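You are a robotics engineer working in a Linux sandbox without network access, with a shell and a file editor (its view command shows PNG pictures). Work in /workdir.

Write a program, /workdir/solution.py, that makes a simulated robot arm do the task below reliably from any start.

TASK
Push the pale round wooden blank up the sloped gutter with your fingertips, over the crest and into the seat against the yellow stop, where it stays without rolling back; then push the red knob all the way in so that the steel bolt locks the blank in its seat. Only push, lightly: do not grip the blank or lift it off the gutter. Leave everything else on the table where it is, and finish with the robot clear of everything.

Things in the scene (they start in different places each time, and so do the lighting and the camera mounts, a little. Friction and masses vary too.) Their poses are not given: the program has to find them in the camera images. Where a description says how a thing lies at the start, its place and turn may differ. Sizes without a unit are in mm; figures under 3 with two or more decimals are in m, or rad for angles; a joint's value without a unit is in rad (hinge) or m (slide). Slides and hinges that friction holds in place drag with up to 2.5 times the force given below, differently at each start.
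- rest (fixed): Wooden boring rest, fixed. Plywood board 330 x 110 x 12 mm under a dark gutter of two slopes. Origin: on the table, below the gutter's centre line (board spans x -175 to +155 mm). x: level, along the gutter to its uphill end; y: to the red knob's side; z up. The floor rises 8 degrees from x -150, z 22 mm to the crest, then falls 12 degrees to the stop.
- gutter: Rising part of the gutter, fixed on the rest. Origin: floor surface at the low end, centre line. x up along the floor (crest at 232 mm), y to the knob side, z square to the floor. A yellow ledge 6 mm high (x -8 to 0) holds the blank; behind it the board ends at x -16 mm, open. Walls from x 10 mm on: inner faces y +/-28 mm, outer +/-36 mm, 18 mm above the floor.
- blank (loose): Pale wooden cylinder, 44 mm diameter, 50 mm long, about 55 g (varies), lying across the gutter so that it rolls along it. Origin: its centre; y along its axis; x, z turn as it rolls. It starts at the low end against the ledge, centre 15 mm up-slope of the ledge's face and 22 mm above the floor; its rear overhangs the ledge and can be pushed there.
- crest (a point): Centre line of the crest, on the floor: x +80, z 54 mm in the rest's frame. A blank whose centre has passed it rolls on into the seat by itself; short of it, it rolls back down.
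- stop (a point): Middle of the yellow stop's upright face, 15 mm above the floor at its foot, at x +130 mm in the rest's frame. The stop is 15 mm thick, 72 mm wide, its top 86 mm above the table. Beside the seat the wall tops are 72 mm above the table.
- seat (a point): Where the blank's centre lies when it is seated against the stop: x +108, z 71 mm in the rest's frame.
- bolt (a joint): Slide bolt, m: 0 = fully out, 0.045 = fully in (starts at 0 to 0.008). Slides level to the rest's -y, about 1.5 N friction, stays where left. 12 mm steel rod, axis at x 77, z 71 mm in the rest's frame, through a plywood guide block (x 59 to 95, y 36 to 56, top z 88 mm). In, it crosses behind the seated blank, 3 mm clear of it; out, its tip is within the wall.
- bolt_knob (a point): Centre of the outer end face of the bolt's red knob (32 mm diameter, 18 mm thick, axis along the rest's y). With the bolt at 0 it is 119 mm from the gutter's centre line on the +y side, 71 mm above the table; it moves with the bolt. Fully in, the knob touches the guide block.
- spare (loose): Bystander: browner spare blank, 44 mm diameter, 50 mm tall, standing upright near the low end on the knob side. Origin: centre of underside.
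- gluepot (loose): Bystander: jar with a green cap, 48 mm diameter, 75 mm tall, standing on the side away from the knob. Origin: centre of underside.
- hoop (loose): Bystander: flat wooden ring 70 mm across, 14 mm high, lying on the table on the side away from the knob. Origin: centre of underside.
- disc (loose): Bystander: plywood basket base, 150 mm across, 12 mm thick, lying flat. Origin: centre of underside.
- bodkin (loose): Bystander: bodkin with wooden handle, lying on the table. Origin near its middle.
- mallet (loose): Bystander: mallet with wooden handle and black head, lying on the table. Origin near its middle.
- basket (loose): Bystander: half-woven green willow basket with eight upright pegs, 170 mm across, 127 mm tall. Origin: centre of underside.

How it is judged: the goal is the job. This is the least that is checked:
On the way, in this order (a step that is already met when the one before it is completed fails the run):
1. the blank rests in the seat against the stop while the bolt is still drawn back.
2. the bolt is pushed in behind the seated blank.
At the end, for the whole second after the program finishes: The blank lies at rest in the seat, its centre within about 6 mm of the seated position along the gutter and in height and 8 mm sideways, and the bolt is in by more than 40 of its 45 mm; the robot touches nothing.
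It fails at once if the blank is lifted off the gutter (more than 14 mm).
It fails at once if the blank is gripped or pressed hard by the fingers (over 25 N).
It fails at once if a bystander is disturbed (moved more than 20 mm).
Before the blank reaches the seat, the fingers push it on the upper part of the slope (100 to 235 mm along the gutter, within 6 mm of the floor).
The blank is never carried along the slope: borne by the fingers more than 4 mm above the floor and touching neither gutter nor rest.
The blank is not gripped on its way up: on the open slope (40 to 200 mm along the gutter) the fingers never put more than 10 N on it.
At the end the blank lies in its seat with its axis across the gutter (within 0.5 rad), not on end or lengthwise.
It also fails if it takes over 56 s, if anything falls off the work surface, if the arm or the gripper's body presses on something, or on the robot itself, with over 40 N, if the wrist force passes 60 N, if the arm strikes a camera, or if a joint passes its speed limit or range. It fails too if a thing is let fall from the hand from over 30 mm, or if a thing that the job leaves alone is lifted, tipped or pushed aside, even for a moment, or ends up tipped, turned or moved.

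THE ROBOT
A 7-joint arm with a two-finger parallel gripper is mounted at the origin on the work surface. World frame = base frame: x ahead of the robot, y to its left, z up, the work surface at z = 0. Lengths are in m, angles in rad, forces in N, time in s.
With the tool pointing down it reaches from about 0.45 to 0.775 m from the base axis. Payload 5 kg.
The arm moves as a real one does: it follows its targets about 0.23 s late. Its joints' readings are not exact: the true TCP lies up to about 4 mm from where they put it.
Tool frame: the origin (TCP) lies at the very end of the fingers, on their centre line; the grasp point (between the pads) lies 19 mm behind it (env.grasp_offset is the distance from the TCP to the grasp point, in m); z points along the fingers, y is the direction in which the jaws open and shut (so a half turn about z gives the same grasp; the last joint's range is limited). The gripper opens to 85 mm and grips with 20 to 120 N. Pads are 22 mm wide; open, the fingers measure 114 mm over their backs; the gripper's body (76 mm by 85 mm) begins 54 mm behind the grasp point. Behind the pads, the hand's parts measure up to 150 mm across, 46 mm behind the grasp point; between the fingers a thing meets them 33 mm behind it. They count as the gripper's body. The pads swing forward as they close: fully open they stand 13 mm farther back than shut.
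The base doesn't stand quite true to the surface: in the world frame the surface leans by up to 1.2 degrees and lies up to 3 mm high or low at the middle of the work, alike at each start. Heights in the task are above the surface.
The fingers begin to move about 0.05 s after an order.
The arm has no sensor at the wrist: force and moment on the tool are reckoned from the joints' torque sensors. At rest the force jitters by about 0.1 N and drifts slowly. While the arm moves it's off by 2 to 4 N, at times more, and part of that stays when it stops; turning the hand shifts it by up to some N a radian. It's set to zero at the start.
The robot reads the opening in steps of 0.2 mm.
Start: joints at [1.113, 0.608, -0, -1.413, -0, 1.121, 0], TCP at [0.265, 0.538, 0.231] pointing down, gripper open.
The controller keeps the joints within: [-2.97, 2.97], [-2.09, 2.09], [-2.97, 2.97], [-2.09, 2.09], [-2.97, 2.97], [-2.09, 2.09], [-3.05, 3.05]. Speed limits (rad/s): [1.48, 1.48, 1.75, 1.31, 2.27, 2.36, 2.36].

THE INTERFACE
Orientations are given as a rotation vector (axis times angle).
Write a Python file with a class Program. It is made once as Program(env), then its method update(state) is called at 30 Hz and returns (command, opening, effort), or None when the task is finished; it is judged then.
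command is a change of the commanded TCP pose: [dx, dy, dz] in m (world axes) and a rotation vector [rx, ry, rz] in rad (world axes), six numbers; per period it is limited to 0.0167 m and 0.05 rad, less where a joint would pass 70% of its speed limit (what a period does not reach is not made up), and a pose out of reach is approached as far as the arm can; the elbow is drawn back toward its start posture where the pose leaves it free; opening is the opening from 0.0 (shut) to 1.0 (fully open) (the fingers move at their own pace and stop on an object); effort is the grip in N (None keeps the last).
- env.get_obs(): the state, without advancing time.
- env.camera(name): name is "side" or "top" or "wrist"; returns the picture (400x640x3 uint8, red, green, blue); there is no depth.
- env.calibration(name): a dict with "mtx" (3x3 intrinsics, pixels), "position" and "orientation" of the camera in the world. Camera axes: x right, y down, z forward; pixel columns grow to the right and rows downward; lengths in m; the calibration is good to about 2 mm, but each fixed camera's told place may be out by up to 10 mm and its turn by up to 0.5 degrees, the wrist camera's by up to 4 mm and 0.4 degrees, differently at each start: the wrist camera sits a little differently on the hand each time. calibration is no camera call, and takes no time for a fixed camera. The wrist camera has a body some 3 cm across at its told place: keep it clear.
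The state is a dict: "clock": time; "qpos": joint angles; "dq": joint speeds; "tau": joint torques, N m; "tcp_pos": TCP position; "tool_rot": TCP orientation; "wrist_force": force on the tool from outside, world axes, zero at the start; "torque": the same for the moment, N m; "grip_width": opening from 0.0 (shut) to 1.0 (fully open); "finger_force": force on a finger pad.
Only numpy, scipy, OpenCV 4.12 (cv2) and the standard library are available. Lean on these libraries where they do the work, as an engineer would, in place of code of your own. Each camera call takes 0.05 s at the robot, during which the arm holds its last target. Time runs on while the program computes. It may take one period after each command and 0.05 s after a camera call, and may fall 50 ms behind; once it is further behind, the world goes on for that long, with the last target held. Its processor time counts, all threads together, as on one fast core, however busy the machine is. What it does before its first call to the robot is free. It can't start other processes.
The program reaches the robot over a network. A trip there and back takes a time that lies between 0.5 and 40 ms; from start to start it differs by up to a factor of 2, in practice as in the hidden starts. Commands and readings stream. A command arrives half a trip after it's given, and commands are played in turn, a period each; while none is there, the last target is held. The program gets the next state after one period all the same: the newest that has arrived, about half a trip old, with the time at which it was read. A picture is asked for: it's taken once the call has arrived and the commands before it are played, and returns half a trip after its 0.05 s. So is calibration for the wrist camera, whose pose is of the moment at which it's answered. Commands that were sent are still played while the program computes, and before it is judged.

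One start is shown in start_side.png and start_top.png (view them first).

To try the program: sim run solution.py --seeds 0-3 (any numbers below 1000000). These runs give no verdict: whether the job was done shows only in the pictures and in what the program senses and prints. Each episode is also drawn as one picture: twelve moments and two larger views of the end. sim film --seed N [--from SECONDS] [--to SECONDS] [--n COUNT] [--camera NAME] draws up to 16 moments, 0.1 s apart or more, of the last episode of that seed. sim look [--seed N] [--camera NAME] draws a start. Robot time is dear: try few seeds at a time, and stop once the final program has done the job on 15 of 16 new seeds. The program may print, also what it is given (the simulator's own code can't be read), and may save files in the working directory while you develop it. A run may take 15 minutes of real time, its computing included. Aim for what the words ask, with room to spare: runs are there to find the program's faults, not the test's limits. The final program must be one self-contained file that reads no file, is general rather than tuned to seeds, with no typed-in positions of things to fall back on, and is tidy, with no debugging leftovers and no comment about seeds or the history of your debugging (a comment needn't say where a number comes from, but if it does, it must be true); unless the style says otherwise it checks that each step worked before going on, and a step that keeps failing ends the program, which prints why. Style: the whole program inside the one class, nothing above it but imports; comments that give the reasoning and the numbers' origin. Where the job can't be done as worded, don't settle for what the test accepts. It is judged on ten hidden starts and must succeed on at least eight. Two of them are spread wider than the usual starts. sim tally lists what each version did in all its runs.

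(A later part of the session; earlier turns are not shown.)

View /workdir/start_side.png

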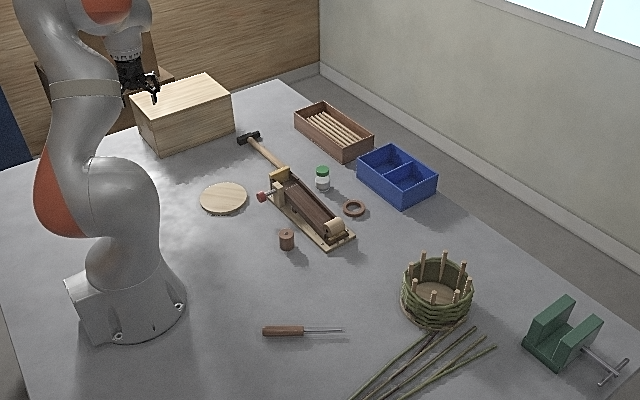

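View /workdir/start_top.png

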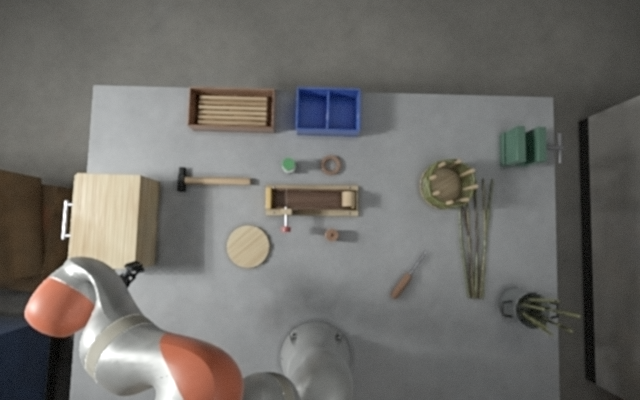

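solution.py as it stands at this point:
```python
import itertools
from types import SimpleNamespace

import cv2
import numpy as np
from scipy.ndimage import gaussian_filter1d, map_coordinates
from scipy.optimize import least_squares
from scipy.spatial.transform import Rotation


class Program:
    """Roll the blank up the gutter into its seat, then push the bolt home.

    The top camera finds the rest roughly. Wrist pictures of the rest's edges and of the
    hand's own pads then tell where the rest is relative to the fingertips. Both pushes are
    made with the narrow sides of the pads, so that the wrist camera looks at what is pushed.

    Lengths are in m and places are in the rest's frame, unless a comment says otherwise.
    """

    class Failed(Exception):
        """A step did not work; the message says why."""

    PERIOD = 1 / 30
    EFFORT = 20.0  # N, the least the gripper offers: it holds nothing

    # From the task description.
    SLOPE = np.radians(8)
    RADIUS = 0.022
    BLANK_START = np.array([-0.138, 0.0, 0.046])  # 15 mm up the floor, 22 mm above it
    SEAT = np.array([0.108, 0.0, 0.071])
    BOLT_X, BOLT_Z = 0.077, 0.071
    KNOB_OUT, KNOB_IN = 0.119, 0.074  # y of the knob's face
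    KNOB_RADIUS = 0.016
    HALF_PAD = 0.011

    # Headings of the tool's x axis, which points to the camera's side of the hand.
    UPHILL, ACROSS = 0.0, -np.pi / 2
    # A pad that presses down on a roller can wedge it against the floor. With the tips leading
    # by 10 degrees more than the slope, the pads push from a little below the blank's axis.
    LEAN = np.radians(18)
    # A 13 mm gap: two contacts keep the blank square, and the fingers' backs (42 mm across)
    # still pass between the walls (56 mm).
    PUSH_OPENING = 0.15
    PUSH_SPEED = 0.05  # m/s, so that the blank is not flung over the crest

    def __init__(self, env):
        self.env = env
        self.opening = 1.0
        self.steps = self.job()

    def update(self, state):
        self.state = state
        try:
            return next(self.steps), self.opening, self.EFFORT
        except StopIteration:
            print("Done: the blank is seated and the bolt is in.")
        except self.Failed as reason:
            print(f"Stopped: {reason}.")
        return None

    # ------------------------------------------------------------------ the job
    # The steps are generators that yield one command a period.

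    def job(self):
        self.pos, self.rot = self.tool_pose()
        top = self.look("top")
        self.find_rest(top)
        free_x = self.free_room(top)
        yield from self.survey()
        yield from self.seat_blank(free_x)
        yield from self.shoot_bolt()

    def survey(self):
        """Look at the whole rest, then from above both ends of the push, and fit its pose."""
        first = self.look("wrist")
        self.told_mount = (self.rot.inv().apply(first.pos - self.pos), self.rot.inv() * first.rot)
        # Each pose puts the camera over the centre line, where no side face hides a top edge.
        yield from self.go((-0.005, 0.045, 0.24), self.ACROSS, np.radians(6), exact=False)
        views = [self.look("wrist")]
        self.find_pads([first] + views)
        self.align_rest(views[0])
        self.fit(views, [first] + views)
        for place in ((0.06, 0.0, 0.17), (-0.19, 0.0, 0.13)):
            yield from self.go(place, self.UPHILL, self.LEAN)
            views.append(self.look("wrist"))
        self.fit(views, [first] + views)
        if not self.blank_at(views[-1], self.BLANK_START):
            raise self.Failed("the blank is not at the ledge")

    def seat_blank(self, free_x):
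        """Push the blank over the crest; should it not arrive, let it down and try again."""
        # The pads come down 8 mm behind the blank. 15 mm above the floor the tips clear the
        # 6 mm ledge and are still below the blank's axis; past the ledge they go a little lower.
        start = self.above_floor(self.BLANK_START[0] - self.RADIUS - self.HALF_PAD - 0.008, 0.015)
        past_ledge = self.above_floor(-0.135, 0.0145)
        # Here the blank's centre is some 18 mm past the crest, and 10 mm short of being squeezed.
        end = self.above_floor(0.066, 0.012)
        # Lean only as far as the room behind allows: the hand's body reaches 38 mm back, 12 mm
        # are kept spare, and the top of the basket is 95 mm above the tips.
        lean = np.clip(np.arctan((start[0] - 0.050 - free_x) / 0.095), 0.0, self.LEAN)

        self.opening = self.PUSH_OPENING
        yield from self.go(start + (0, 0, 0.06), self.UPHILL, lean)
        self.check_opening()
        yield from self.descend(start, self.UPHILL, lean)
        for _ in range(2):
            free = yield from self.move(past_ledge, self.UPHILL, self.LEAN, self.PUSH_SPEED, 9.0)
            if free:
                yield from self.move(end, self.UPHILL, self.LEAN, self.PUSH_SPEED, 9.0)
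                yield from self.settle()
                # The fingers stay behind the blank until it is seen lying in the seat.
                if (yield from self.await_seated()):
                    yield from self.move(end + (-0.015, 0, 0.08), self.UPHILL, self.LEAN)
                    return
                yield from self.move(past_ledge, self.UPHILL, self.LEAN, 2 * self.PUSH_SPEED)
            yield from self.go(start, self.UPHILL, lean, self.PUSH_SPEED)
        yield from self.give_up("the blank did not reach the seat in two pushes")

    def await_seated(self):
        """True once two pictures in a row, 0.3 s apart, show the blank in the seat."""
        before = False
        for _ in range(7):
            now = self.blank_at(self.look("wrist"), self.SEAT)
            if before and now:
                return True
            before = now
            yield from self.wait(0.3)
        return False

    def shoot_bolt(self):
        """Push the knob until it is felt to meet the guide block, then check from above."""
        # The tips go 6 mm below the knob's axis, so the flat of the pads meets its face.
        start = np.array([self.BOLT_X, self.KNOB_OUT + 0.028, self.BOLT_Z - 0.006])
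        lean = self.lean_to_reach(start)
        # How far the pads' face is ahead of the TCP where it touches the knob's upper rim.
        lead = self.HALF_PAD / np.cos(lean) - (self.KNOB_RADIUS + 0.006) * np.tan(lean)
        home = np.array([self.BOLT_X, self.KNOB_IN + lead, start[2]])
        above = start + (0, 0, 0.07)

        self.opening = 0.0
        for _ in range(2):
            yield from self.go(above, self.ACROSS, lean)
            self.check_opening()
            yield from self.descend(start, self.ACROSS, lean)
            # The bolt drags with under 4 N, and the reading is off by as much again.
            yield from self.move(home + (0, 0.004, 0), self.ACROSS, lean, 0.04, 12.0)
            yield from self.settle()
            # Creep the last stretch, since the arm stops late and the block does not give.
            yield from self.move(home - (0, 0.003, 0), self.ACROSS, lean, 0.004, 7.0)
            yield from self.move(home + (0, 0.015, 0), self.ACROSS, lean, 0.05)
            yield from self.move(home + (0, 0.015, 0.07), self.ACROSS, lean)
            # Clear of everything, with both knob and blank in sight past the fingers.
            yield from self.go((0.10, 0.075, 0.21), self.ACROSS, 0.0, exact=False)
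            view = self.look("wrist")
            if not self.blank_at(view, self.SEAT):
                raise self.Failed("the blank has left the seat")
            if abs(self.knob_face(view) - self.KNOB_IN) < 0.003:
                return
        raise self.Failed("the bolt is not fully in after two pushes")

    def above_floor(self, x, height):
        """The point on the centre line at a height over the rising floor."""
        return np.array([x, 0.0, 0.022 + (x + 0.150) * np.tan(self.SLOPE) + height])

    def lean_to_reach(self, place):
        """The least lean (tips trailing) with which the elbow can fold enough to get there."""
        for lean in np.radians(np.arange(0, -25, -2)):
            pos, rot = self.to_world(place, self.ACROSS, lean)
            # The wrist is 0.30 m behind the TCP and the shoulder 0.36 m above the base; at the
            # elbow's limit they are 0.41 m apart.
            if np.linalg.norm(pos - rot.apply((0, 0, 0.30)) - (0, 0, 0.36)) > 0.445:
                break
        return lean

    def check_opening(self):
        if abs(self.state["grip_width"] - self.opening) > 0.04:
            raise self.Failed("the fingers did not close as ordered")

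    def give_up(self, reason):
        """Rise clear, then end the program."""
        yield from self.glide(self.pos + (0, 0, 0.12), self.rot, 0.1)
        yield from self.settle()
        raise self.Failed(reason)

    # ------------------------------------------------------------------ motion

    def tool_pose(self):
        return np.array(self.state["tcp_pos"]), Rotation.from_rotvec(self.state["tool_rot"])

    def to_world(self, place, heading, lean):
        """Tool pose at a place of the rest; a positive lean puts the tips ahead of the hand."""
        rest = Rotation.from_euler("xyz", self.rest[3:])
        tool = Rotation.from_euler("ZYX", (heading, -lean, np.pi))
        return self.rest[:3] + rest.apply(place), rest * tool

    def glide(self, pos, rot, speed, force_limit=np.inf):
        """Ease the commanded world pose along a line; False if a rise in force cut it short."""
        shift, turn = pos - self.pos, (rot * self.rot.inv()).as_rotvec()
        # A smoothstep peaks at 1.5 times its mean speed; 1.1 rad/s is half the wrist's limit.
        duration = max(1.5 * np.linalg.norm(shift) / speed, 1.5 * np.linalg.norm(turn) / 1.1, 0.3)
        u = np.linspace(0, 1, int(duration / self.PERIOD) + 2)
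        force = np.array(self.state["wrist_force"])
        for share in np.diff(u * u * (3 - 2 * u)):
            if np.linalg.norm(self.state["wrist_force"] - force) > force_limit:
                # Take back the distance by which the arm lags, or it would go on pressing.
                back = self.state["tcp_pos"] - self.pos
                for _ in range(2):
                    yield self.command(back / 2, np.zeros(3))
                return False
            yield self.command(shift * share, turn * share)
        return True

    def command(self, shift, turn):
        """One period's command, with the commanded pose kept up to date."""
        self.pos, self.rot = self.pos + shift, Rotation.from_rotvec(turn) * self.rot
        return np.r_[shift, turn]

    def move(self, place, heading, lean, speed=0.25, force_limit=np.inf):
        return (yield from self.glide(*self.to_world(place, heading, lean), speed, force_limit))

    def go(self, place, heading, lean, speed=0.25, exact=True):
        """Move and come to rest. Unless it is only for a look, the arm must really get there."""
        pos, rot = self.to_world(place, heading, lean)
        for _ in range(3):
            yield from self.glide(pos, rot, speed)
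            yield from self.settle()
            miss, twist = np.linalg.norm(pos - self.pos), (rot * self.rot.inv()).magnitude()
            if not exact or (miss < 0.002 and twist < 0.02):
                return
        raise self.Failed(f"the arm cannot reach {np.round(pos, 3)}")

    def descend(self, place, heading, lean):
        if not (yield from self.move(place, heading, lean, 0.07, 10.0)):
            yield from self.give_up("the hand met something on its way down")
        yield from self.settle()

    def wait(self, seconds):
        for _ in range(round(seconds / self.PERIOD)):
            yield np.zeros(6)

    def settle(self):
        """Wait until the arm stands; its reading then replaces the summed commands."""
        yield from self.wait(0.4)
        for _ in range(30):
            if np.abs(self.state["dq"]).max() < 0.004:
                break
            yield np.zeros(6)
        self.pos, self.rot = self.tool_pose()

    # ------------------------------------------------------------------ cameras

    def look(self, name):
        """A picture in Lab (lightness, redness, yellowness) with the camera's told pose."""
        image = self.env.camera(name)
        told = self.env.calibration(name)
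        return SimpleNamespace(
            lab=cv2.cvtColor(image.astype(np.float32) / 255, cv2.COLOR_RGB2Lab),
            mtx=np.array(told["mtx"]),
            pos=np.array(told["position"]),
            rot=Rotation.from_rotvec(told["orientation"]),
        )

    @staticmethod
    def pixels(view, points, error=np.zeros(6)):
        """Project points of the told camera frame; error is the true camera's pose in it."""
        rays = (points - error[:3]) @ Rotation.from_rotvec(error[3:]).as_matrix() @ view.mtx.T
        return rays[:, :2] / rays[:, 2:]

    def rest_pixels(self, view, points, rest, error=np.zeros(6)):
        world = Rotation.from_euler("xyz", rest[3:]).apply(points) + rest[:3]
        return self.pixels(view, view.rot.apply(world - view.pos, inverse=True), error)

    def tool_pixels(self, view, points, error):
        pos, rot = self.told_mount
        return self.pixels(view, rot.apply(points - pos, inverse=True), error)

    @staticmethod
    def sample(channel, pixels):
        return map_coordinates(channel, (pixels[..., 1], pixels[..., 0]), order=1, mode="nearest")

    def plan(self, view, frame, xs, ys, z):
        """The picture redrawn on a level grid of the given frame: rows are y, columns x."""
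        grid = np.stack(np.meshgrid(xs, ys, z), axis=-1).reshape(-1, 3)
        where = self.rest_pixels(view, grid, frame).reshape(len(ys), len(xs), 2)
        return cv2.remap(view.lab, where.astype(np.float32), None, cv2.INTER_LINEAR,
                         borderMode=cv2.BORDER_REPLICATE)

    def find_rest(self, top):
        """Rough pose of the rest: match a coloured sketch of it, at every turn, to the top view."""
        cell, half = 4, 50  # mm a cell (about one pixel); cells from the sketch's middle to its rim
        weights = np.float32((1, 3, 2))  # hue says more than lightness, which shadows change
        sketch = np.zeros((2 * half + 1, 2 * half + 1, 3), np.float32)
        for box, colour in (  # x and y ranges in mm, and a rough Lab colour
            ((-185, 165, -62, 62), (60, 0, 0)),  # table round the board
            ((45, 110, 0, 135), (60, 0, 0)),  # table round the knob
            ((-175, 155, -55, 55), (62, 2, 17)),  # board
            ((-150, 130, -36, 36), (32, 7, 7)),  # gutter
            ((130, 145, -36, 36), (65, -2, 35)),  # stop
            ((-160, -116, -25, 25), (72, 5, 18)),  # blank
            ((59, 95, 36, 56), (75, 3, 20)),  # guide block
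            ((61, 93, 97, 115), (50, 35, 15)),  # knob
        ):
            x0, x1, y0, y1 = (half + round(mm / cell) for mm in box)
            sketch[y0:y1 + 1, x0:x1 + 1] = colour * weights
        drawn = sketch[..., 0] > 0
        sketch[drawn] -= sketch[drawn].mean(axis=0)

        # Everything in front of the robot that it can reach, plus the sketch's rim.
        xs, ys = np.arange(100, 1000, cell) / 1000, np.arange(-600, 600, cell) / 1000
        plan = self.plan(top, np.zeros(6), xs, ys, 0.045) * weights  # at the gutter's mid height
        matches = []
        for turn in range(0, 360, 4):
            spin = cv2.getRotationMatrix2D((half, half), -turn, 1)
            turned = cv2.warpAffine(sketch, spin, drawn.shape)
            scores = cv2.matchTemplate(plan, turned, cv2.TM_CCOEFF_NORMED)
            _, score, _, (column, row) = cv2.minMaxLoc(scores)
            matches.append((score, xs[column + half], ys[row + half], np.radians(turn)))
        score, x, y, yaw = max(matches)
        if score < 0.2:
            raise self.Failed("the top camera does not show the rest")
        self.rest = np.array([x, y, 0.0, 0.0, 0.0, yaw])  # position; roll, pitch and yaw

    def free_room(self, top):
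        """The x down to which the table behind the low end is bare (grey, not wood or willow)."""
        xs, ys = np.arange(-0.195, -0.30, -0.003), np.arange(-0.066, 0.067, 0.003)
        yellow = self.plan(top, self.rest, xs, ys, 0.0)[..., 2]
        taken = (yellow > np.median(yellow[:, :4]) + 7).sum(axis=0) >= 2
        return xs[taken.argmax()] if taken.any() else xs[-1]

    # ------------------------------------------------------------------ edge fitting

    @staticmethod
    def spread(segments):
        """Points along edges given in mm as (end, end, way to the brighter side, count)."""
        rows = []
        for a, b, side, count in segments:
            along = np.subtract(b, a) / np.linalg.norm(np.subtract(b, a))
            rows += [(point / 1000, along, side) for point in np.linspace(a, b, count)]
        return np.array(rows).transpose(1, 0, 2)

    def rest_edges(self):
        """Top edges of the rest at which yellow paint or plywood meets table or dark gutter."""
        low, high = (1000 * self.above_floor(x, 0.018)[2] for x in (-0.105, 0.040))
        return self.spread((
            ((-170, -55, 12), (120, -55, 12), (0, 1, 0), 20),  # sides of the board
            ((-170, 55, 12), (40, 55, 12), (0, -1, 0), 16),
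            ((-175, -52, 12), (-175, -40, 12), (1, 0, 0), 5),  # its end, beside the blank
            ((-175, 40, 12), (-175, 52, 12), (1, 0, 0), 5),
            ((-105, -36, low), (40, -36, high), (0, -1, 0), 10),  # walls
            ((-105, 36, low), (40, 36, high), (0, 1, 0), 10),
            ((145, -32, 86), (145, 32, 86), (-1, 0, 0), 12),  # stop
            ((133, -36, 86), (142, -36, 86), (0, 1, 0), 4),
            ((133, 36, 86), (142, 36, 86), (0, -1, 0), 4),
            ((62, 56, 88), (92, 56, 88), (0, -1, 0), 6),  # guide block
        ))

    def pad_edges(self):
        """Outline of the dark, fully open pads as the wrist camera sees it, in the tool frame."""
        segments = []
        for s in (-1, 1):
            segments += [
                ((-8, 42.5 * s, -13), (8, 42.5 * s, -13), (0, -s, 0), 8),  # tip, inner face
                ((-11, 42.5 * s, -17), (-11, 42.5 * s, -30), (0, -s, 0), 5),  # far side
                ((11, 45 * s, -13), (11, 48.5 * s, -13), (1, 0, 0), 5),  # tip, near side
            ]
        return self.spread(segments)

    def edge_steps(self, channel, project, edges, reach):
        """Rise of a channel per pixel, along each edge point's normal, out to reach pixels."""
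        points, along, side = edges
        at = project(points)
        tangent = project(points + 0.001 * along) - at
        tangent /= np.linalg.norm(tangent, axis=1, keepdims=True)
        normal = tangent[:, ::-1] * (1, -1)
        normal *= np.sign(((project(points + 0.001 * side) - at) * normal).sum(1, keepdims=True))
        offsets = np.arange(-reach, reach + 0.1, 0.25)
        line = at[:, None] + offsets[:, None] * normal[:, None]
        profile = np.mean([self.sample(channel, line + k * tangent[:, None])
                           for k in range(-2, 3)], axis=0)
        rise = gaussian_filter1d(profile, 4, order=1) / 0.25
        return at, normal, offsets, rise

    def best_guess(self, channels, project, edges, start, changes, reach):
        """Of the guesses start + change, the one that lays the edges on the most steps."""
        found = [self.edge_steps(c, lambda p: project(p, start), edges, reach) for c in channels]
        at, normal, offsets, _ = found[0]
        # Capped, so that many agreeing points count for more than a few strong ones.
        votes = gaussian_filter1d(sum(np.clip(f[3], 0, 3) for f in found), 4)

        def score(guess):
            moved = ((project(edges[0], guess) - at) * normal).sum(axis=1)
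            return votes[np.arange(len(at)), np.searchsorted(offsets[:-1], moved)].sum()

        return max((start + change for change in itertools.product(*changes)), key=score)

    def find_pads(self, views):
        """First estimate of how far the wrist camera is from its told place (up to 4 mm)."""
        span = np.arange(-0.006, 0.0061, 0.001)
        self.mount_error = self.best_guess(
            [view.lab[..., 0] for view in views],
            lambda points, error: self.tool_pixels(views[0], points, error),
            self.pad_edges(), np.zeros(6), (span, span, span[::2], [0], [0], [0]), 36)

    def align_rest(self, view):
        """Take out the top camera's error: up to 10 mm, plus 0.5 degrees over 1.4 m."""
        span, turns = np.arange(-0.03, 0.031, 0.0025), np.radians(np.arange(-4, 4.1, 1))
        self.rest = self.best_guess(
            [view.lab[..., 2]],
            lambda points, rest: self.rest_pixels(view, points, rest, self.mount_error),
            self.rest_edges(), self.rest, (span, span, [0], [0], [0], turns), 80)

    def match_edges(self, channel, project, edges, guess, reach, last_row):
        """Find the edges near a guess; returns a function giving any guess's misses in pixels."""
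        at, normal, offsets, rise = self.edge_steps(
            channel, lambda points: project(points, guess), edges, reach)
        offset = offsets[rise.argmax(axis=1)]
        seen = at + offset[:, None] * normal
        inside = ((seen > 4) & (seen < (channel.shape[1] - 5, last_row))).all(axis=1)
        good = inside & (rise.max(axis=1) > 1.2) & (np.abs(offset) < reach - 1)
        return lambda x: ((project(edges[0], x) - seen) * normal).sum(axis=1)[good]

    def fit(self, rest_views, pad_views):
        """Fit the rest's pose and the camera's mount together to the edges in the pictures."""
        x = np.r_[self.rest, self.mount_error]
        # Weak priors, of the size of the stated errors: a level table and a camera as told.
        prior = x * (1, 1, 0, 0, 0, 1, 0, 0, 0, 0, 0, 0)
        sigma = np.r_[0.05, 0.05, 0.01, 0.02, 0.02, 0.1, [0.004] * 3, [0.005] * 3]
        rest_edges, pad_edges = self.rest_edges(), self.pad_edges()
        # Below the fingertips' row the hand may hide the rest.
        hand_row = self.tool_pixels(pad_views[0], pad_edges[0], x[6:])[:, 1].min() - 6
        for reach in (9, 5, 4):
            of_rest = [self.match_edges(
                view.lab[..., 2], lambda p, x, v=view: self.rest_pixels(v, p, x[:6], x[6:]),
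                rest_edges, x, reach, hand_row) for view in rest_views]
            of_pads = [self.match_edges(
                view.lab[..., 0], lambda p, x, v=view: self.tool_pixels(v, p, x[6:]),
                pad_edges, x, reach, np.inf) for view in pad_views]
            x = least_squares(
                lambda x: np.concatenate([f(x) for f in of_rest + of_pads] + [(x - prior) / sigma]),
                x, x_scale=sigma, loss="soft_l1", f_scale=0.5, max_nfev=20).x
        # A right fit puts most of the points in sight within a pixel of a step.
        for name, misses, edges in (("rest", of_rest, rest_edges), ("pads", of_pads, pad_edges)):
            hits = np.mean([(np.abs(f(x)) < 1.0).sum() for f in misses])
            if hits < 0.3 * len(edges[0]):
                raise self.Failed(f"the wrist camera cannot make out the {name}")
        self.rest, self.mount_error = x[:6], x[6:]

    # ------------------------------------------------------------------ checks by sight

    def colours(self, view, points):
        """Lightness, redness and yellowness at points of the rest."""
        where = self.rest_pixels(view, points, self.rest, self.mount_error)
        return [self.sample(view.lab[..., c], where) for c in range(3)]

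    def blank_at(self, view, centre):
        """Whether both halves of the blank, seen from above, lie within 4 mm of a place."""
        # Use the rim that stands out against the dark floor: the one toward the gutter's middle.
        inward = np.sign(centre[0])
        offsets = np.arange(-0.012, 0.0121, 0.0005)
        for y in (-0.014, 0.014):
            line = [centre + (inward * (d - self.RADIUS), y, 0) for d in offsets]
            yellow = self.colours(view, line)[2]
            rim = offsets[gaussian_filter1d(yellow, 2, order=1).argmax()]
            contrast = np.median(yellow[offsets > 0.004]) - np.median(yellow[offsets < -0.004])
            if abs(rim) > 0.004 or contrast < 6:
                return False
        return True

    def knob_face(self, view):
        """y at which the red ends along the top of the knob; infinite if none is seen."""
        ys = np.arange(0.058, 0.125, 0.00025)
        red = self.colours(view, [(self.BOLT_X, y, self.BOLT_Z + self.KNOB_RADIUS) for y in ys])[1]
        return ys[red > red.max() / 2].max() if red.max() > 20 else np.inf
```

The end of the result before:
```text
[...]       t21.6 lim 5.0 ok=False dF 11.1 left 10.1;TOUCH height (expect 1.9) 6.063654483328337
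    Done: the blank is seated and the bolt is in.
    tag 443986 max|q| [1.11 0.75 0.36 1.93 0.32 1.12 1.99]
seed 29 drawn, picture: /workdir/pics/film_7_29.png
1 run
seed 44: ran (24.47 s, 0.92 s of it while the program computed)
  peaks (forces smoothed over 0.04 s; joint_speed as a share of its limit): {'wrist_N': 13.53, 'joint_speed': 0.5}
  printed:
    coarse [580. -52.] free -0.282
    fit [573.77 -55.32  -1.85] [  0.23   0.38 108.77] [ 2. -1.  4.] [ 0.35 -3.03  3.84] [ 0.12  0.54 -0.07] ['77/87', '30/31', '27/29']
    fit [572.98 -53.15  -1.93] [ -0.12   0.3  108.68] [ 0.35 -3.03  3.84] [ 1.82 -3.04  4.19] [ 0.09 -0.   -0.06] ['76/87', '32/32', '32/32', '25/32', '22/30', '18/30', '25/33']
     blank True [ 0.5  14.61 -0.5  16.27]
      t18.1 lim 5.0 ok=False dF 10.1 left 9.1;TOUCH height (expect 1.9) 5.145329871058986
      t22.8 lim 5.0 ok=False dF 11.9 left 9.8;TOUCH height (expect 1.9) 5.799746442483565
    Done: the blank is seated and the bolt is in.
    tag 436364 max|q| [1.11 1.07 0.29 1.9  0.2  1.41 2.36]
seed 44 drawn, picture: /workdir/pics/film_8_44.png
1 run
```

```bash
cd /workdir; cat > an2.py <<'E'
from solution import *
import pickle,sys,glob
np.set_printoptions(precision=2,suppress=True,linewidth=220)
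def run(yt,xf,yf):
  print('---',yt,xf,yf)
  class Q(Program):
    def pad_edges(self):
        segments = []
        for s in (-1, 1):
            segments += [
                ((-6, yt * s, -13), (8, yt * s, -13), (0, -s, 0), 8),
                ((xf, yf * s, -17), (xf, yf * s, -30), (0, -s, 0), 5),
                ((11, 45 * s, -13), (11, 49 * s, -13), (1, 0, 0), 5)]
        return self.spread(segments)
  for fn in sorted(glob.glob('d/touch_*')):
    log,V,rest,me=pickle.load(open(fn.replace('touch','run').replace('npy','pkl'),'rb'))
    s=Q(None); s.state=log[0]; p,r=s.tool_pose(); f=V[1]
    s.told_mount=(r.inv().apply(f.pos-p),r.inv()*f.rot); s.rest=rest
    s.find_pads(V[1:3]); s.align_rest(V[2]); s.fit(V[2:3],V[1:3]); a=s.rest; s.fit(V[2:5],V[1:5])
    q=Rotation.from_euler('xyz',s.rest[3:]).inv().apply(np.load(fn)-s.rest[:3])
    O=[]
    for v in V[1:5]:
        at,n,o,rise=s.edge_steps(v.lab[...,0],lambda p:s.tool_pixels(v,p,s.mount_error),s.pad_edges(),5); O.append(o[rise.argmax(1)])
    O=np.median(O,0)
    print(np.array([(k[2]-s.above_floor(k[0],0)[2])*1e3 for k in q]),s.rest[2:3]*1e3,(s.rest-a)[:3]*1e3,s.mount_error[:3]*1e3,np.degrees(s.mount_error[3:]),np.array([g.mean() for g in np.split(O,[8,13,18,26,31])]))
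run(43.7,-11,43.7); run(43.7,-10,44); run(43.7,-11,44.5)
E
python3 an2.py
```

```text
--- 43.7 -11 43.7
[1.7  2.18] [1.94] [-4.09  2.09 -0.76] [-0.25 -5.12  1.05] [-0.26 -0.21 -0.41] [ 0.3  -1.65 -1.68  0.31 -1.4  -0.23]
[1.57 2.38] [1.56] [-2.11  0.14 -0.34] [ 2.65 -4.29  0.47] [-0.16 -0.11 -0.14] [ 0.25 -2.17 -0.97  0.36 -1.1  -0.23]
[2.19 2.69] [1.09] [-2.99  0.95 -0.2 ] [ 2.28 -5.72 -4.31] [-0.47  0.04 -0.05] [ 0.28 -1.85 -1.25  0.3  -1.1  -0.17]
[1.99 2.56] [1.65] [-3.51  1.21 -0.44] [-0.24 -6.72 -0.45] [-0.51 -0.08  0.09] [ 0.27 -1.8  -1.35  0.36 -1.35 -0.15]
--- 43.7 -10 44
[1.47 2.12] [2.1] [-1.46  1.48 -0.37] [ 0.02 -5.61  0.73] [-0.33 -0.27 -0.28] [-0.02  0.05 -0.55  0.    0.15  0.33]
[1.32 2.16] [1.81] [-1.23  0.15 -0.21] [ 2.89 -4.75  0.15] [-0.24 -0.16 -0.11] [ 0.   -0.05 -0.28 -0.06  0.12  0.3 ]
[2.02 2.63] [1.21] [-2.23  0.91 -0.18] [ 2.53 -6.15 -4.64] [-0.53 -0.01  0.02] [ 0.03  0.   -0.47  0.    0.23  0.33]
[1.87 2.66] [1.67] [-2.56  1.14 -0.56] [ 0.02 -7.16 -0.76] [-0.59 -0.14  0.17] [ 0.    0.   -0.57  0.    0.07  0.3 ]
--- 43.7 -11 44.5
[1.46 1.96] [2.19] [-1.59  0.93 -0.19] [ 0.04 -5.63  0.72] [-0.34 -0.27 -0.35] [ 0.09 -0.15 -0.8  -0.14  0.4   0.35]
[1.36 2.  ] [1.88] [-1.   -1.21 -0.08] [ 2.95 -4.83  0.14] [-0.26 -0.18 -0.18] [ 0.17 -0.3  -0.5  -0.27  0.42  0.42]
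[2.01 2.44] [1.32] [-2.51  0.47  0.02] [ 2.54 -6.16 -4.63] [-0.55 -0.01 -0.04] [ 0.14 -0.17 -0.75 -0.2   0.68  0.4 ]
[1.78 2.41] [1.84] [-2.73  0.61 -0.32] [ 0.03 -7.18 -0.79] [-0.6  -0.14  0.11] [ 0.14 -0.2  -0.82 -0.16  0.35  0.35]
```

```bash
cd /workdir; python3 - <<'E'
s=open('solution.py').read()
def rep(a,b):
    global s
    assert s.count(a)==1,a
    s=s.replace(a,b)
rep('''        segments = []
        for s in (-1, 1):
            segments += [
                ((-8, 42.5 * s, -13), (8, 42.5 * s, -13), (0, -s, 0), 8),  # tip, inner face
                ((-11, 42.5 * s, -17), (-11, 42.5 * s, -30), (0, -s, 0), 5),  # far side
                ((11, 45 * s, -13), (11, 48.5 * s, -13), (1, 0, 0), 5),  # tip, near side
''','''        # The rubber is bevelled, so its outline lies just behind the gripping faces (y +/-42.5).
        # The figures were fitted to wrist pictures and checked by touching the gutter's floor.
        segments = []
        for s in (-1, 1):
            segments += [
                ((-6, 43.7 * s, -13), (8, 43.7 * s, -13), (0, -s, 0), 8),  # tip, inner face
                ((-10, 44 * s, -17), (-10, 44 * s, -30), (0, -s, 0), 5),  # far side
                ((11, 45 * s, -13), (11, 49 * s, -13), (1, 0, 0), 5),  # tip, near side
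''')
rep('''        yield from self.wait(0.4)
        for _ in range(30):
            if np.abs(self.state["dq"]).max() < 0.004:
                break
            yield np.zeros(6)
''','''        yield from self.wait(0.7)  # three times the arm's lag
''')
rep('np.radians(6), exact=False)','np.radians(6), 0.38, exact=False)')
rep('PUSH_SPEED = 0.05 ','PUSH_SPEED = 0.06 ')
rep('span = np.arange(-0.006, 0.0061, 0.001)','span = np.arange(-0.007, 0.0071, 0.001)')
rep('[0], [0], [0]), 36)','[0], [0], [0]), 40)')
rep('''is from its told place (up to 4 mm)."""
''','''is from its told place."""
        # Wider than the stated 4 mm, because a turn of the camera looks like a shift too.
''')
rep('home - (0, 0.003, 0)','home - (0, 0.004, 0)')
open('solution.py','w').write(s)
E
cat solution.py devtail.py > dev.py; for s in 29 26 46 15; do sim run dev.py --seeds $s; done
```

```text
seed 29: ran (33.57 s, 1.06 s of it while the program computed)
  peaks (forces smoothed over 0.04 s; joint_speed as a share of its limit): {'wrist_N': 14.6, 'joint_speed': 0.55}
  printed:
    coarse [500. 104.] free -0.297
    fit [504.33  98.45   1.98] [ 0.12  0.07 80.44] [-1. -6. -1.] [-0.2  -5.64 -1.29] [ 0.03 -0.04  0.24] ['73/89', '36/36', '36/36']
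    fit [501.84  99.55   1.77] [ 0.42  0.32 80.56] [-0.2  -5.64 -1.29] [-0.07 -7.13 -0.78] [-0.58 -0.11  0.15] ['76/89', '26/32', '29/33', '34/36', '35/36', '34/36', '34/36']
     blank True [-0.5  14.6  -0.5   9.94]
      t11.4 lim 10.0 ok=True dF 3.1 left 6.6;  t13.2 lim 9.0 ok=True dF 2.8 left 6.2;  t18.3 lim 9.0 ok=True dF 4.1 left 1.8; blank True [ 0.5  15.2   0.5  14.75]
     blank True [ 0.5  15.59  0.5  15.08]
      t24.4 lim 10.0 ok=True dF 2.9 left 5.9;  t27.2 lim 12.0 ok=True dF 6.8 left 2.9;  t30.0 lim 7.0 ok=False dF 9.7 left 3.8; blank True [-1.   18.55 -1.   17.28]
    knob 72.75000000000001
    Done: the blank is seated and the bolt is in.
    tag 443986 max|q| [1.11 0.76 0.38 1.99 0.32 1.12 2.02]
seed 29 drawn, picture: /workdir/pics/film_9_29.png
1 run
seed 26: ran (34.35 s, 1.12 s of it while the program computed)
  peaks (forces smoothed over 0.04 s; joint_speed as a share of its limit): {'wrist_N': 10.23, 'joint_speed': 0.5}
  printed:
    coarse [544. -88.] free -0.243
    fit [558.35 -89.58   1.88] [ 0.24 -0.27 98.21] [ 1. -6. -1.] [ 0.7  -6.22 -2.29] [ 0.03 -0.05 -0.2 ] ['71/82', '36/36', '36/36']
    fit [556.6  -90.23   1.68] [ 0.17  0.54 98.44] [ 0.7  -6.22 -2.29] [-0.1  -7.43 -2.08] [-0.42  0.2  -0.38] ['65/82', '28/32', '33/34', '36/36', '36/36', '32/33', '35/36']
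     blank True [ 0.5  18.44  0.   19.  ]
      t12.4 lim 10.0 ok=True dF 2.8 left 6.6;  t14.2 lim 9.0 ok=True dF 3.6 left 6.3;  t19.3 lim 9.0 ok=True dF 3.6 left 1.8; blank True [ 0.5  18.79  0.5  18.11]
     blank True [ 0.5  18.32  0.5  17.95]
      t25.4 lim 10.0 ok=True dF 4.1 left 5.9;  t28.1 lim 12.0 ok=True dF 4.4 left 3.0;  t30.8 lim 7.0 ok=False dF 9.5 left 4.1; blank True [-1.   21.07 -1.   19.63]
    knob 72.75000000000001
    Done: the blank is seated and the bolt is in.
    tag 439281 max|q| [1.11 1.02 0.39 1.97 0.25 1.31 2.3 ]
seed 26 drawn, picture: /workdir/pics/film_10_26.png
1 run
seed 46: ran (34.48 s, 1.12 s of it while the program computed)
  peaks (forces smoothed over 0.04 s; joint_speed as a share of its limit): {'wrist_N': 15.71, 'joint_speed': 0.48}
  printed:
    coarse [624. -60.] free -0.255
    fit [633.13 -58.37   1.83] [-0.1  -0.17 94.79] [ 0. -1. -1.] [ 0.18 -0.79 -1.59] [-0.03  0.02  0.07] ['72/82', '36/36', '31/33']
    fit [629.56 -58.84   1.43] [ 0.31  0.26 94.86] [ 0.18 -0.79 -1.59] [-0.15 -2.85 -1.11] [-0.87  0.11 -0.02] ['71/82', '30/31', '28/31', '35/36', '31/32', '33/34', '32/34']
     blank True [-0.5  14.83 -0.5  16.  ]
      t12.4 lim 10.0 ok=True dF 3.7 left 6.8;  t14.2 lim 9.0 ok=True dF 2.5 left 6.6;  t19.3 lim 9.0 ok=True dF 3.9 left 1.9; blank True [ 1.   13.8   1.   10.43]
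     blank True [ 1.   14.4   1.5  10.52]
      t25.4 lim 10.0 ok=True dF 2.9 left 6.4;  t28.3 lim 12.0 ok=True dF 5.5 left 2.9;  t30.9 lim 7.0 ok=False dF 11.0 left 4.2; blank True [ 0.   13.75  0.5  18.23]
    knob 72.75000000000001
    Done: the blank is seated and the bolt is in.
    tag 425286 max|q| [1.11 1.15 0.29 1.9  0.26 1.36 2.16]
seed 46 drawn, picture: /workdir/pics/film_11_46.png
1 run
seed 15: ran (33.8 s, 1.1 s of it while the program computed)
  peaks (forces smoothed over 0.04 s; joint_speed as a share of its limit): {'wrist_N': 14.81, 'joint_speed': 0.54}
  printed:
    coarse [596. 152.] free -0.297
    fit [596.49 140.42   1.54] [ 0.94 -0.22 71.55] [ 4. -3. -1.] [ 3.58 -2.88  0.07] [ 0.09 -0.01 -0.06] ['72/82', '34/35', '33/34']
    fit [595.71 141.38   1.37] [ 0.63 -0.06 71.63] [ 3.58 -2.88  0.07] [ 3.79 -3.67  0.31] [-0.2  -0.11 -0.14] ['66/82', '27/31', '25/33', '34/35', '33/34', '28/33', '35/36']
     blank True [-1.   10.39 -1.   11.03]
      t11.6 lim 10.0 ok=True dF 4.0 left 6.9;  t13.4 lim 9.0 ok=True dF 2.8 left 6.5;  t18.5 lim 9.0 ok=True dF 4.0 left 1.9; blank True [ 1.5  14.38  1.5  12.26]
     blank True [ 1.5  13.91  1.5  12.88]
      t24.6 lim 10.0 ok=True dF 3.1 left 6.2;  t27.5 lim 12.0 ok=True dF 7.9 left 2.9;  t30.2 lim 7.0 ok=False dF 10.3 left 3.9; blank True [-1.   14.55  0.5  16.73]
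    knob 72.50000000000001
    Done: the blank is seated and the bolt is in.
    tag 416033 max|q| [1.11 0.87 0.33 1.75 0.27 1.12 1.71]
seed 15 drawn, picture: /workdir/pics/film_12_15.png
1 run
```

```bash
cd /workdir; sed -i 's/if abs(self.knob_face(view) - self.KNOB_IN) < 0.003:/if self.knob_face(view) < self.KNOB_IN + 0.002:/; s/contrast < 6:/contrast < 5:/' solution.py
cat > retrytail.py <<'E'

_Q=Program
class Program(_Q):
    n=0;k=0
    def move(s,place,h,l,speed=.25,lim=np.inf):
        if lim==9 and place[0]>0 and not s.n: s.n=1; place=s.above_floor(.03,.012)
        if lim in(12,7) and s.k<2: s.k+=1; place=place+(0,.010,0)
        return (yield from super().move(place,h,l,speed,lim))
E
cat solution.py devtail.py retrytail.py > retry.py; sim run retry.py --seeds 38
```

```text
seed 38: stopped at 56.00 s: out of time (56.0 s, 1.06 s of it while the program computed)
  peaks (forces smoothed over 0.04 s; joint_speed as a share of its limit): {'wrist_N': 10.09, 'joint_speed': 0.49}
  printed:
    coarse [580. -96.] free -0.267
    fit [ 573.77 -105.2     2.17] [ 0.33 -0.41 95.24] [-1. -5. -1.] [-0.82 -5.13 -1.78] [ 0.05 -0.08 -0.23] ['79/82', '36/36', '34/34']
    fit [ 571.31 -105.59    1.99] [ 0.52  0.34 95.43] [-0.82 -5.13 -1.78] [-1.31 -6.69 -1.41] [-0.56  0.06 -0.38] ['72/82', '27/32', '33/33', '36/36', '34/34', '32/34', '34/35']
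     blank True [ 0.5  17.49  0.   15.56]
      t12.4 lim 10.0 ok=True dF 2.8 left 6.9;  t14.2 lim 9.0 ok=True dF 2.1 left 6.6;  t18.4 lim 9.0 ok=True dF 4.0 left 2.3; blank False [ -9.   -17.31  11.   -17.08]
     blank False [ -9.   -16.79  10.   -17.04]
     blank False [ -9.   -17.08  10.5  -16.95]
     blank False [ -9.   -17.2   10.5  -17.09]
     blank False [ -9.   -17.18  -6.5  -17.14]
     blank False [ -9.   -16.68  10.5  -17.14]
     blank False [ -9.   -16.82  10.5  -16.9 ]
      t27.0 lim 9.0 ok=True dF 4.3 left 6.6;  t32.1 lim 9.0 ok=True dF 3.8 left 2.0; blank True [ 1.   12.96  1.   12.17]
     blank True [ 1.5  12.81  1.5  12.49]
      t38.2 lim 10.0 ok=True dF 4.5 left 6.2;  t40.7 lim 12.0 ok=True dF 4.7 left 3.4;  t44.4 lim 7.0 ok=True dF 2.1 left 0.2; blank True [-0.5  14.27  0.5  17.25]
    knob 78.25000000000001
      t49.4 lim 10.0 ok=True dF 2.5 left 6.0;  t52.2 lim 12.0 ok=True dF 3.5 left 2.8;  t54.8 lim 7.0 ok=False dF 9.8 left 4.3;
seed 38 drawn, picture: /workdir/pics/film_13_38.png
1 run
```

```bash
cd /workdir; sim run solution.py --seeds 1000-1007
```

```text
seed 1000: ran (33.98 s, 1.06 s of it while the program computed)
  peaks (forces smoothed over 0.04 s; joint_speed as a share of its limit): {'wrist_N': 13.44, 'joint_speed': 0.53}
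  printed:
    Done: the blank is seated and the bolt is in.
seed 1001: ran (33.87 s, 1.06 s of it while the program computed)
  peaks (forces smoothed over 0.04 s; joint_speed as a share of its limit): {'wrist_N': 12.5, 'joint_speed': 0.5}
  printed:
    Done: the blank is seated and the bolt is in.
seed 1002: ran (34.21 s, 1.03 s of it while the program computed)
  peaks (forces smoothed over 0.04 s; joint_speed as a share of its limit): {'wrist_N': 15.46, 'joint_speed': 0.52}
  printed:
    Done: the blank is seated and the bolt is in.
seed 1003: ran (34.25 s, 1.07 s of it while the program computed)
  peaks (forces smoothed over 0.04 s; joint_speed as a share of its limit): {'wrist_N': 14.45, 'joint_speed': 0.52}
  printed:
    Done: the blank is seated and the bolt is in.
seed 1004: ran (34.25 s, 1.04 s of it while the program computed)
  peaks (forces smoothed over 0.04 s; joint_speed as a share of its limit): {'wrist_N': 14.12, 'joint_speed': 0.53}
  printed:
    Done: the blank is seated and the bolt is in.
seed 1005: ran (34.18 s, 1.05 s of it while the program computed)
  peaks (forces smoothed over 0.04 s; joint_speed as a share of its limit): {'wrist_N': 15.91, 'joint_speed': 0.52}
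  printed:
    Done: the blank is seated and the bolt is in.
seed 1006: ran (33.98 s, 1.02 s of it while the program computed)
  peaks (forces smoothed over 0.04 s; joint_speed as a share of its limit): {'wrist_N': 13.2, 'joint_speed': 0.54}
  printed:
    Done: the blank is seated and the bolt is in.
seed 1007: ran (33.75 s, 1.03 s of it while the program computed)
  peaks (forces smoothed over 0.04 s; joint_speed as a share of its limit): {'wrist_N': 12.21, 'joint_speed': 0.54}
  printed:
    Done: the blank is seated and the bolt is in.
seed 1000 drawn, picture: /workdir/pics/film_21_1000.png
seed 1001 drawn, picture: /workdir/pics/film_21_1001.png
seed 1002 drawn, picture: /workdir/pics/film_21_1002.png
seed 1003 drawn, picture: /workdir/pics/film_21_1003.png
seed 1004 drawn, picture: /workdir/pics/film_21_1004.png
seed 1005 drawn, picture: /workdir/pics/film_21_1005.png
seed 1006 drawn, picture: /workdir/pics/film_21_1006.png
seed 1007 drawn, picture: /workdir/pics/film_21_1007.png
8 run
```

```bash
cd /workdir; sim run solution.py --seeds 1008-1015 | grep -v drawn; python3 -c "
import cv2,glob,numpy as np
I=[]
for s in range(1000,1016):
    im=cv2.imread(glob.glob(f'pics/film_*_{s}.png')[0])
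    a=cv2.resize(im[675:925,150:400],(225,225)); 
    t=np.hstack([im[:225,:300],im[450:675,900:],a]); cv2.putText(t,str(s),(605,220),0,.6,(0,255,255),2); I.append(t)
cv2.imwrite('m.png',np.vstack([np.hstack(I[i:i+2]) for i in range(0,16,2)]))"; sim tally
```

View /workdir/m.png

```text
seed 1008: ran (34.38 s, 1.05 s of it while the program computed)
  peaks (forces smoothed over 0.04 s; joint_speed as a share of its limit): {'wrist_N': 11.35, 'joint_speed': 0.49}
  printed:
    Done: the blank is seated and the bolt is in.
seed 1009: ran (33.9 s, 1.03 s of it while the program computed)
  peaks (forces smoothed over 0.04 s; joint_speed as a share of its limit): {'wrist_N': 15.45, 'joint_speed': 0.54}
  printed:
    Done: the blank is seated and the bolt is in.
seed 1010: ran (33.82 s, 1.01 s of it while the program computed)
  peaks (forces smoothed over 0.04 s; joint_speed as a share of its limit): {'wrist_N': 13.03, 'joint_speed': 0.5}
  printed:
    Done: the blank is seated and the bolt is in.
seed 1011: ran (33.93 s, 1.06 s of it while the program computed)
  peaks (forces smoothed over 0.04 s; joint_speed as a share of its limit): {'wrist_N': 15.85, 'joint_speed': 0.55}
  printed:
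    Done: the blank is seated and the bolt is in.
seed 1012: ran (34.06 s, 1.06 s of it while the program computed)
  peaks (forces smoothed over 0.04 s; joint_speed as a share of its limit): {'wrist_N': 15.11, 'joint_speed': 0.5}
  printed:
    Done: the blank is seated and the bolt is in.
seed 1013: ran (33.98 s, 1.04 s of it while the program computed)
  peaks (forces smoothed over 0.04 s; joint_speed as a share of its limit): {'wrist_N': 14.55, 'joint_speed': 0.52}
  printed:
    Done: the blank is seated and the bolt is in.
seed 1014: ran (34.46 s, 1.02 s of it while the program computed)
  peaks (forces smoothed over 0.04 s; joint_speed as a share of its limit): {'wrist_N': 12.1, 'joint_speed': 0.49}
  printed:
    Done: the blank is seated and the bolt is in.
seed 1015: ran (33.72 s, 1.05 s of it while the program computed)
  peaks (forces smoothed over 0.04 s; joint_speed as a share of its limit): {'wrist_N': 11.62, 'joint_speed': 0.57}
  printed:
    Done: the blank is seated and the bolt is in.
8 run
version 1, p0.py: 1 runs, on seeds 1; peak wrist force 0 N, highest fall 0 mm, largest shift of a thing to be left alone 0 mm
version 2, base.py: 1 runs, on seeds 1; peak wrist force 1 N, highest fall 0 mm, largest shift of a thing to be left alone 0 mm
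version 3, dev.py: 2 runs, on seeds 1,16; peak wrist force 15 N, highest fall 0 mm, largest shift of a thing to be left alone 0 mm
version 4, touch.py: 4 runs, on seeds 10,23,29,44; peak wrist force 15 N, highest fall 0 mm, largest shift of a thing to be left alone 0 mm
version 5, dev.py: 4 runs, on seeds 15,26,29,46; peak wrist force 16 N, highest fall 0 mm, largest shift of a thing to be left alone 0 mm
version 6, retry.py: 1 runs, on seeds 38; peak wrist force 10 N, highest fall 0 mm, largest shift of a thing to be left alone 0 mm
version 7, solution.py as it stands: 16 runs, on seeds 1000-1015; peak wrist force 16 N, highest fall 0 mm, largest shift of a thing to be left alone 0 mm
```

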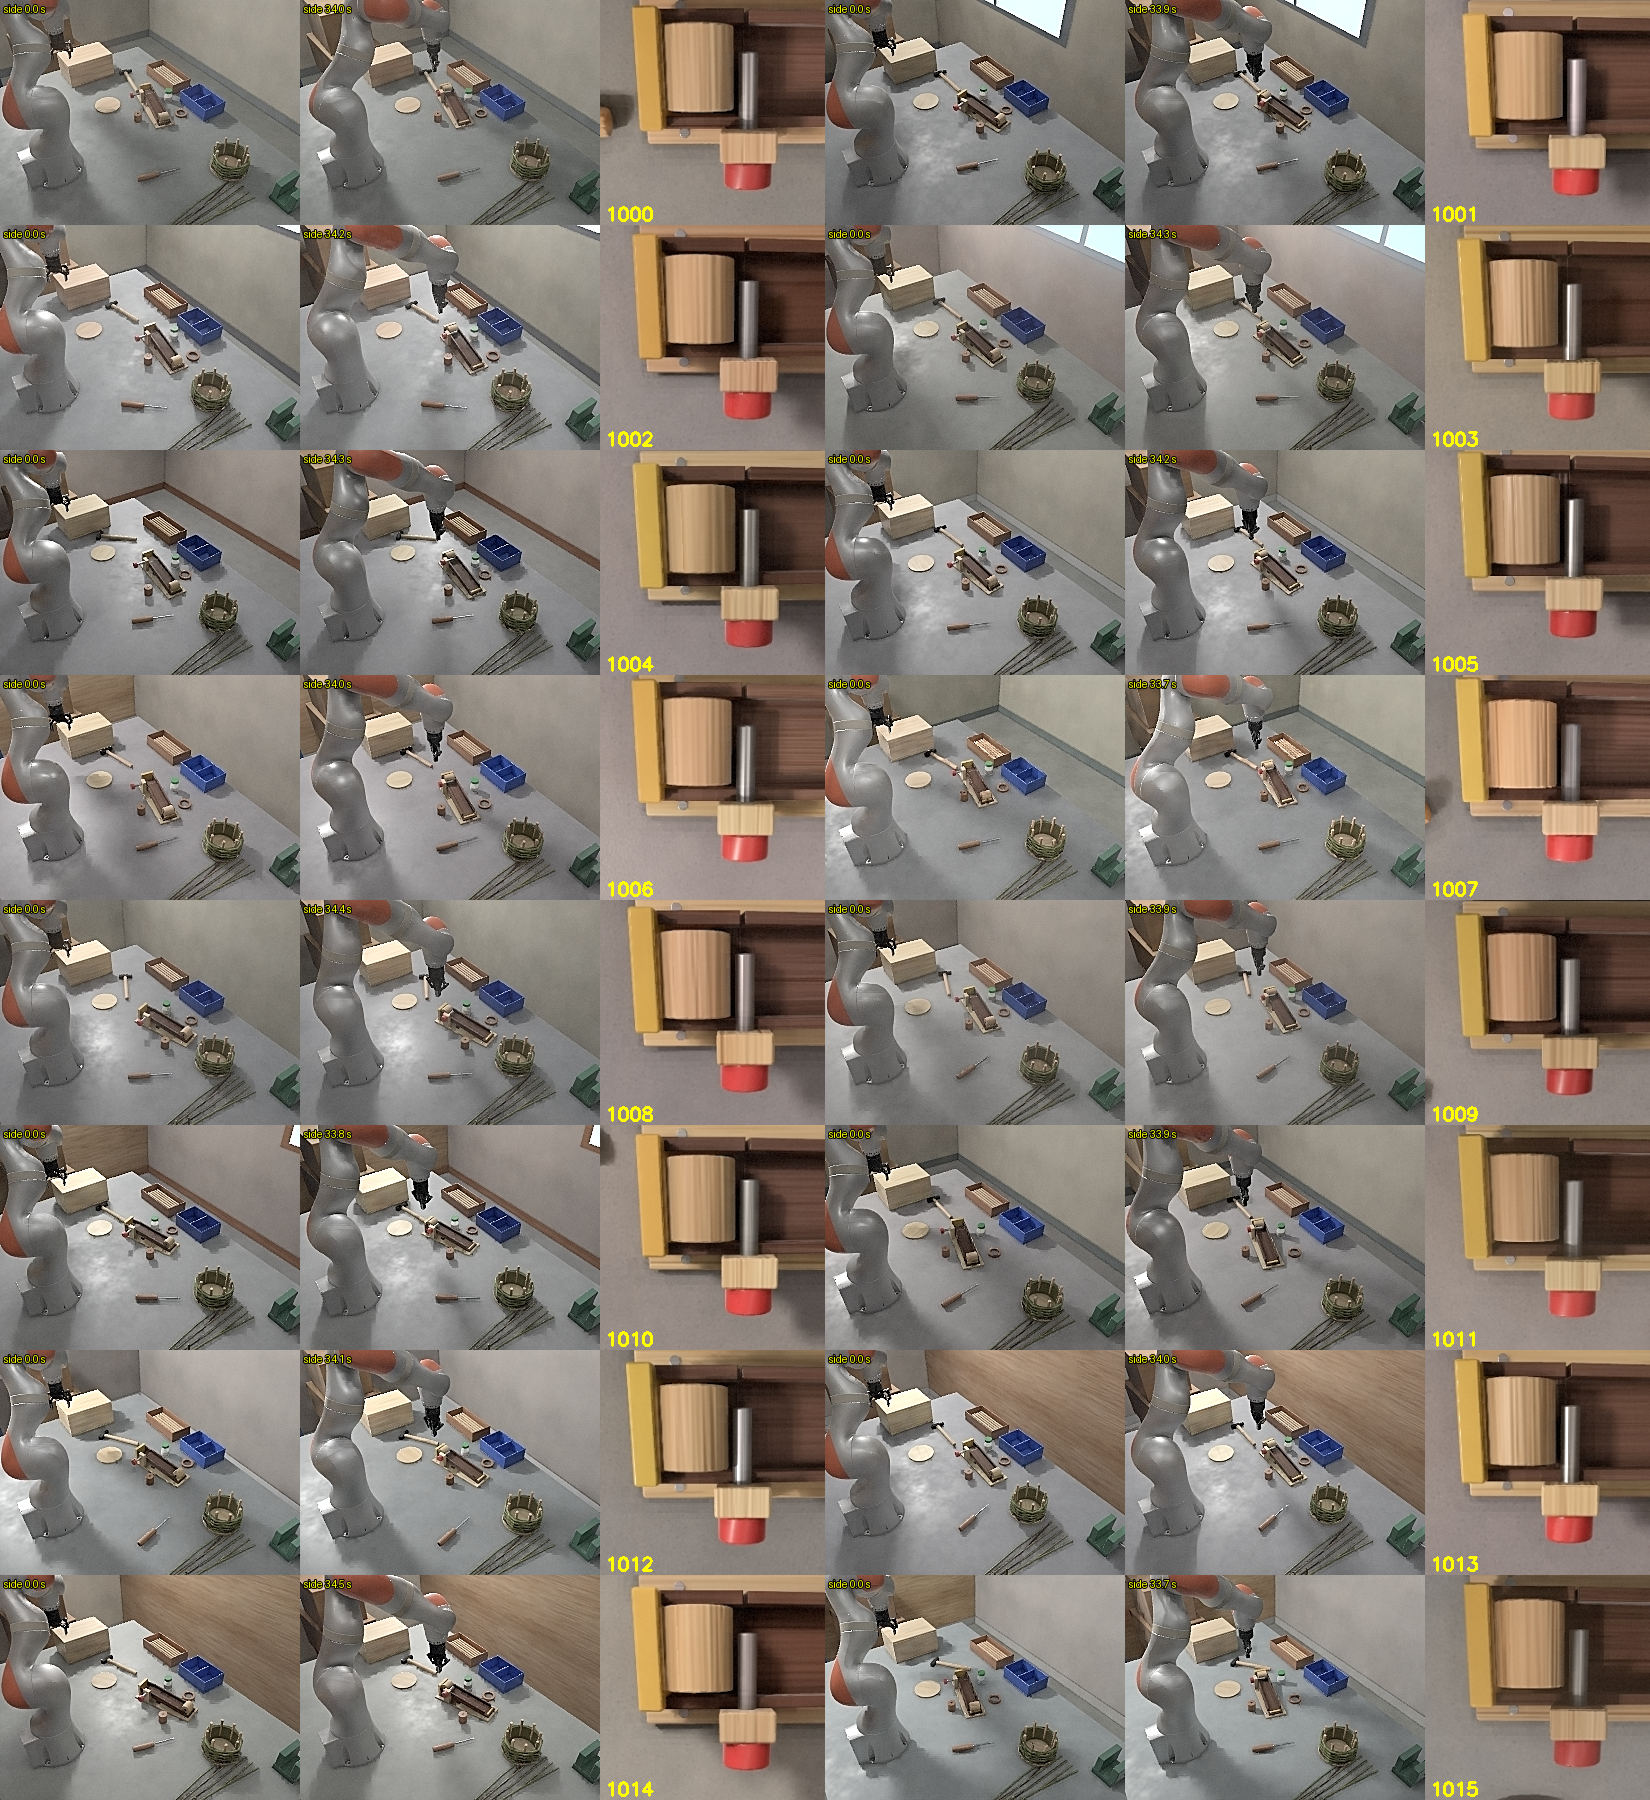

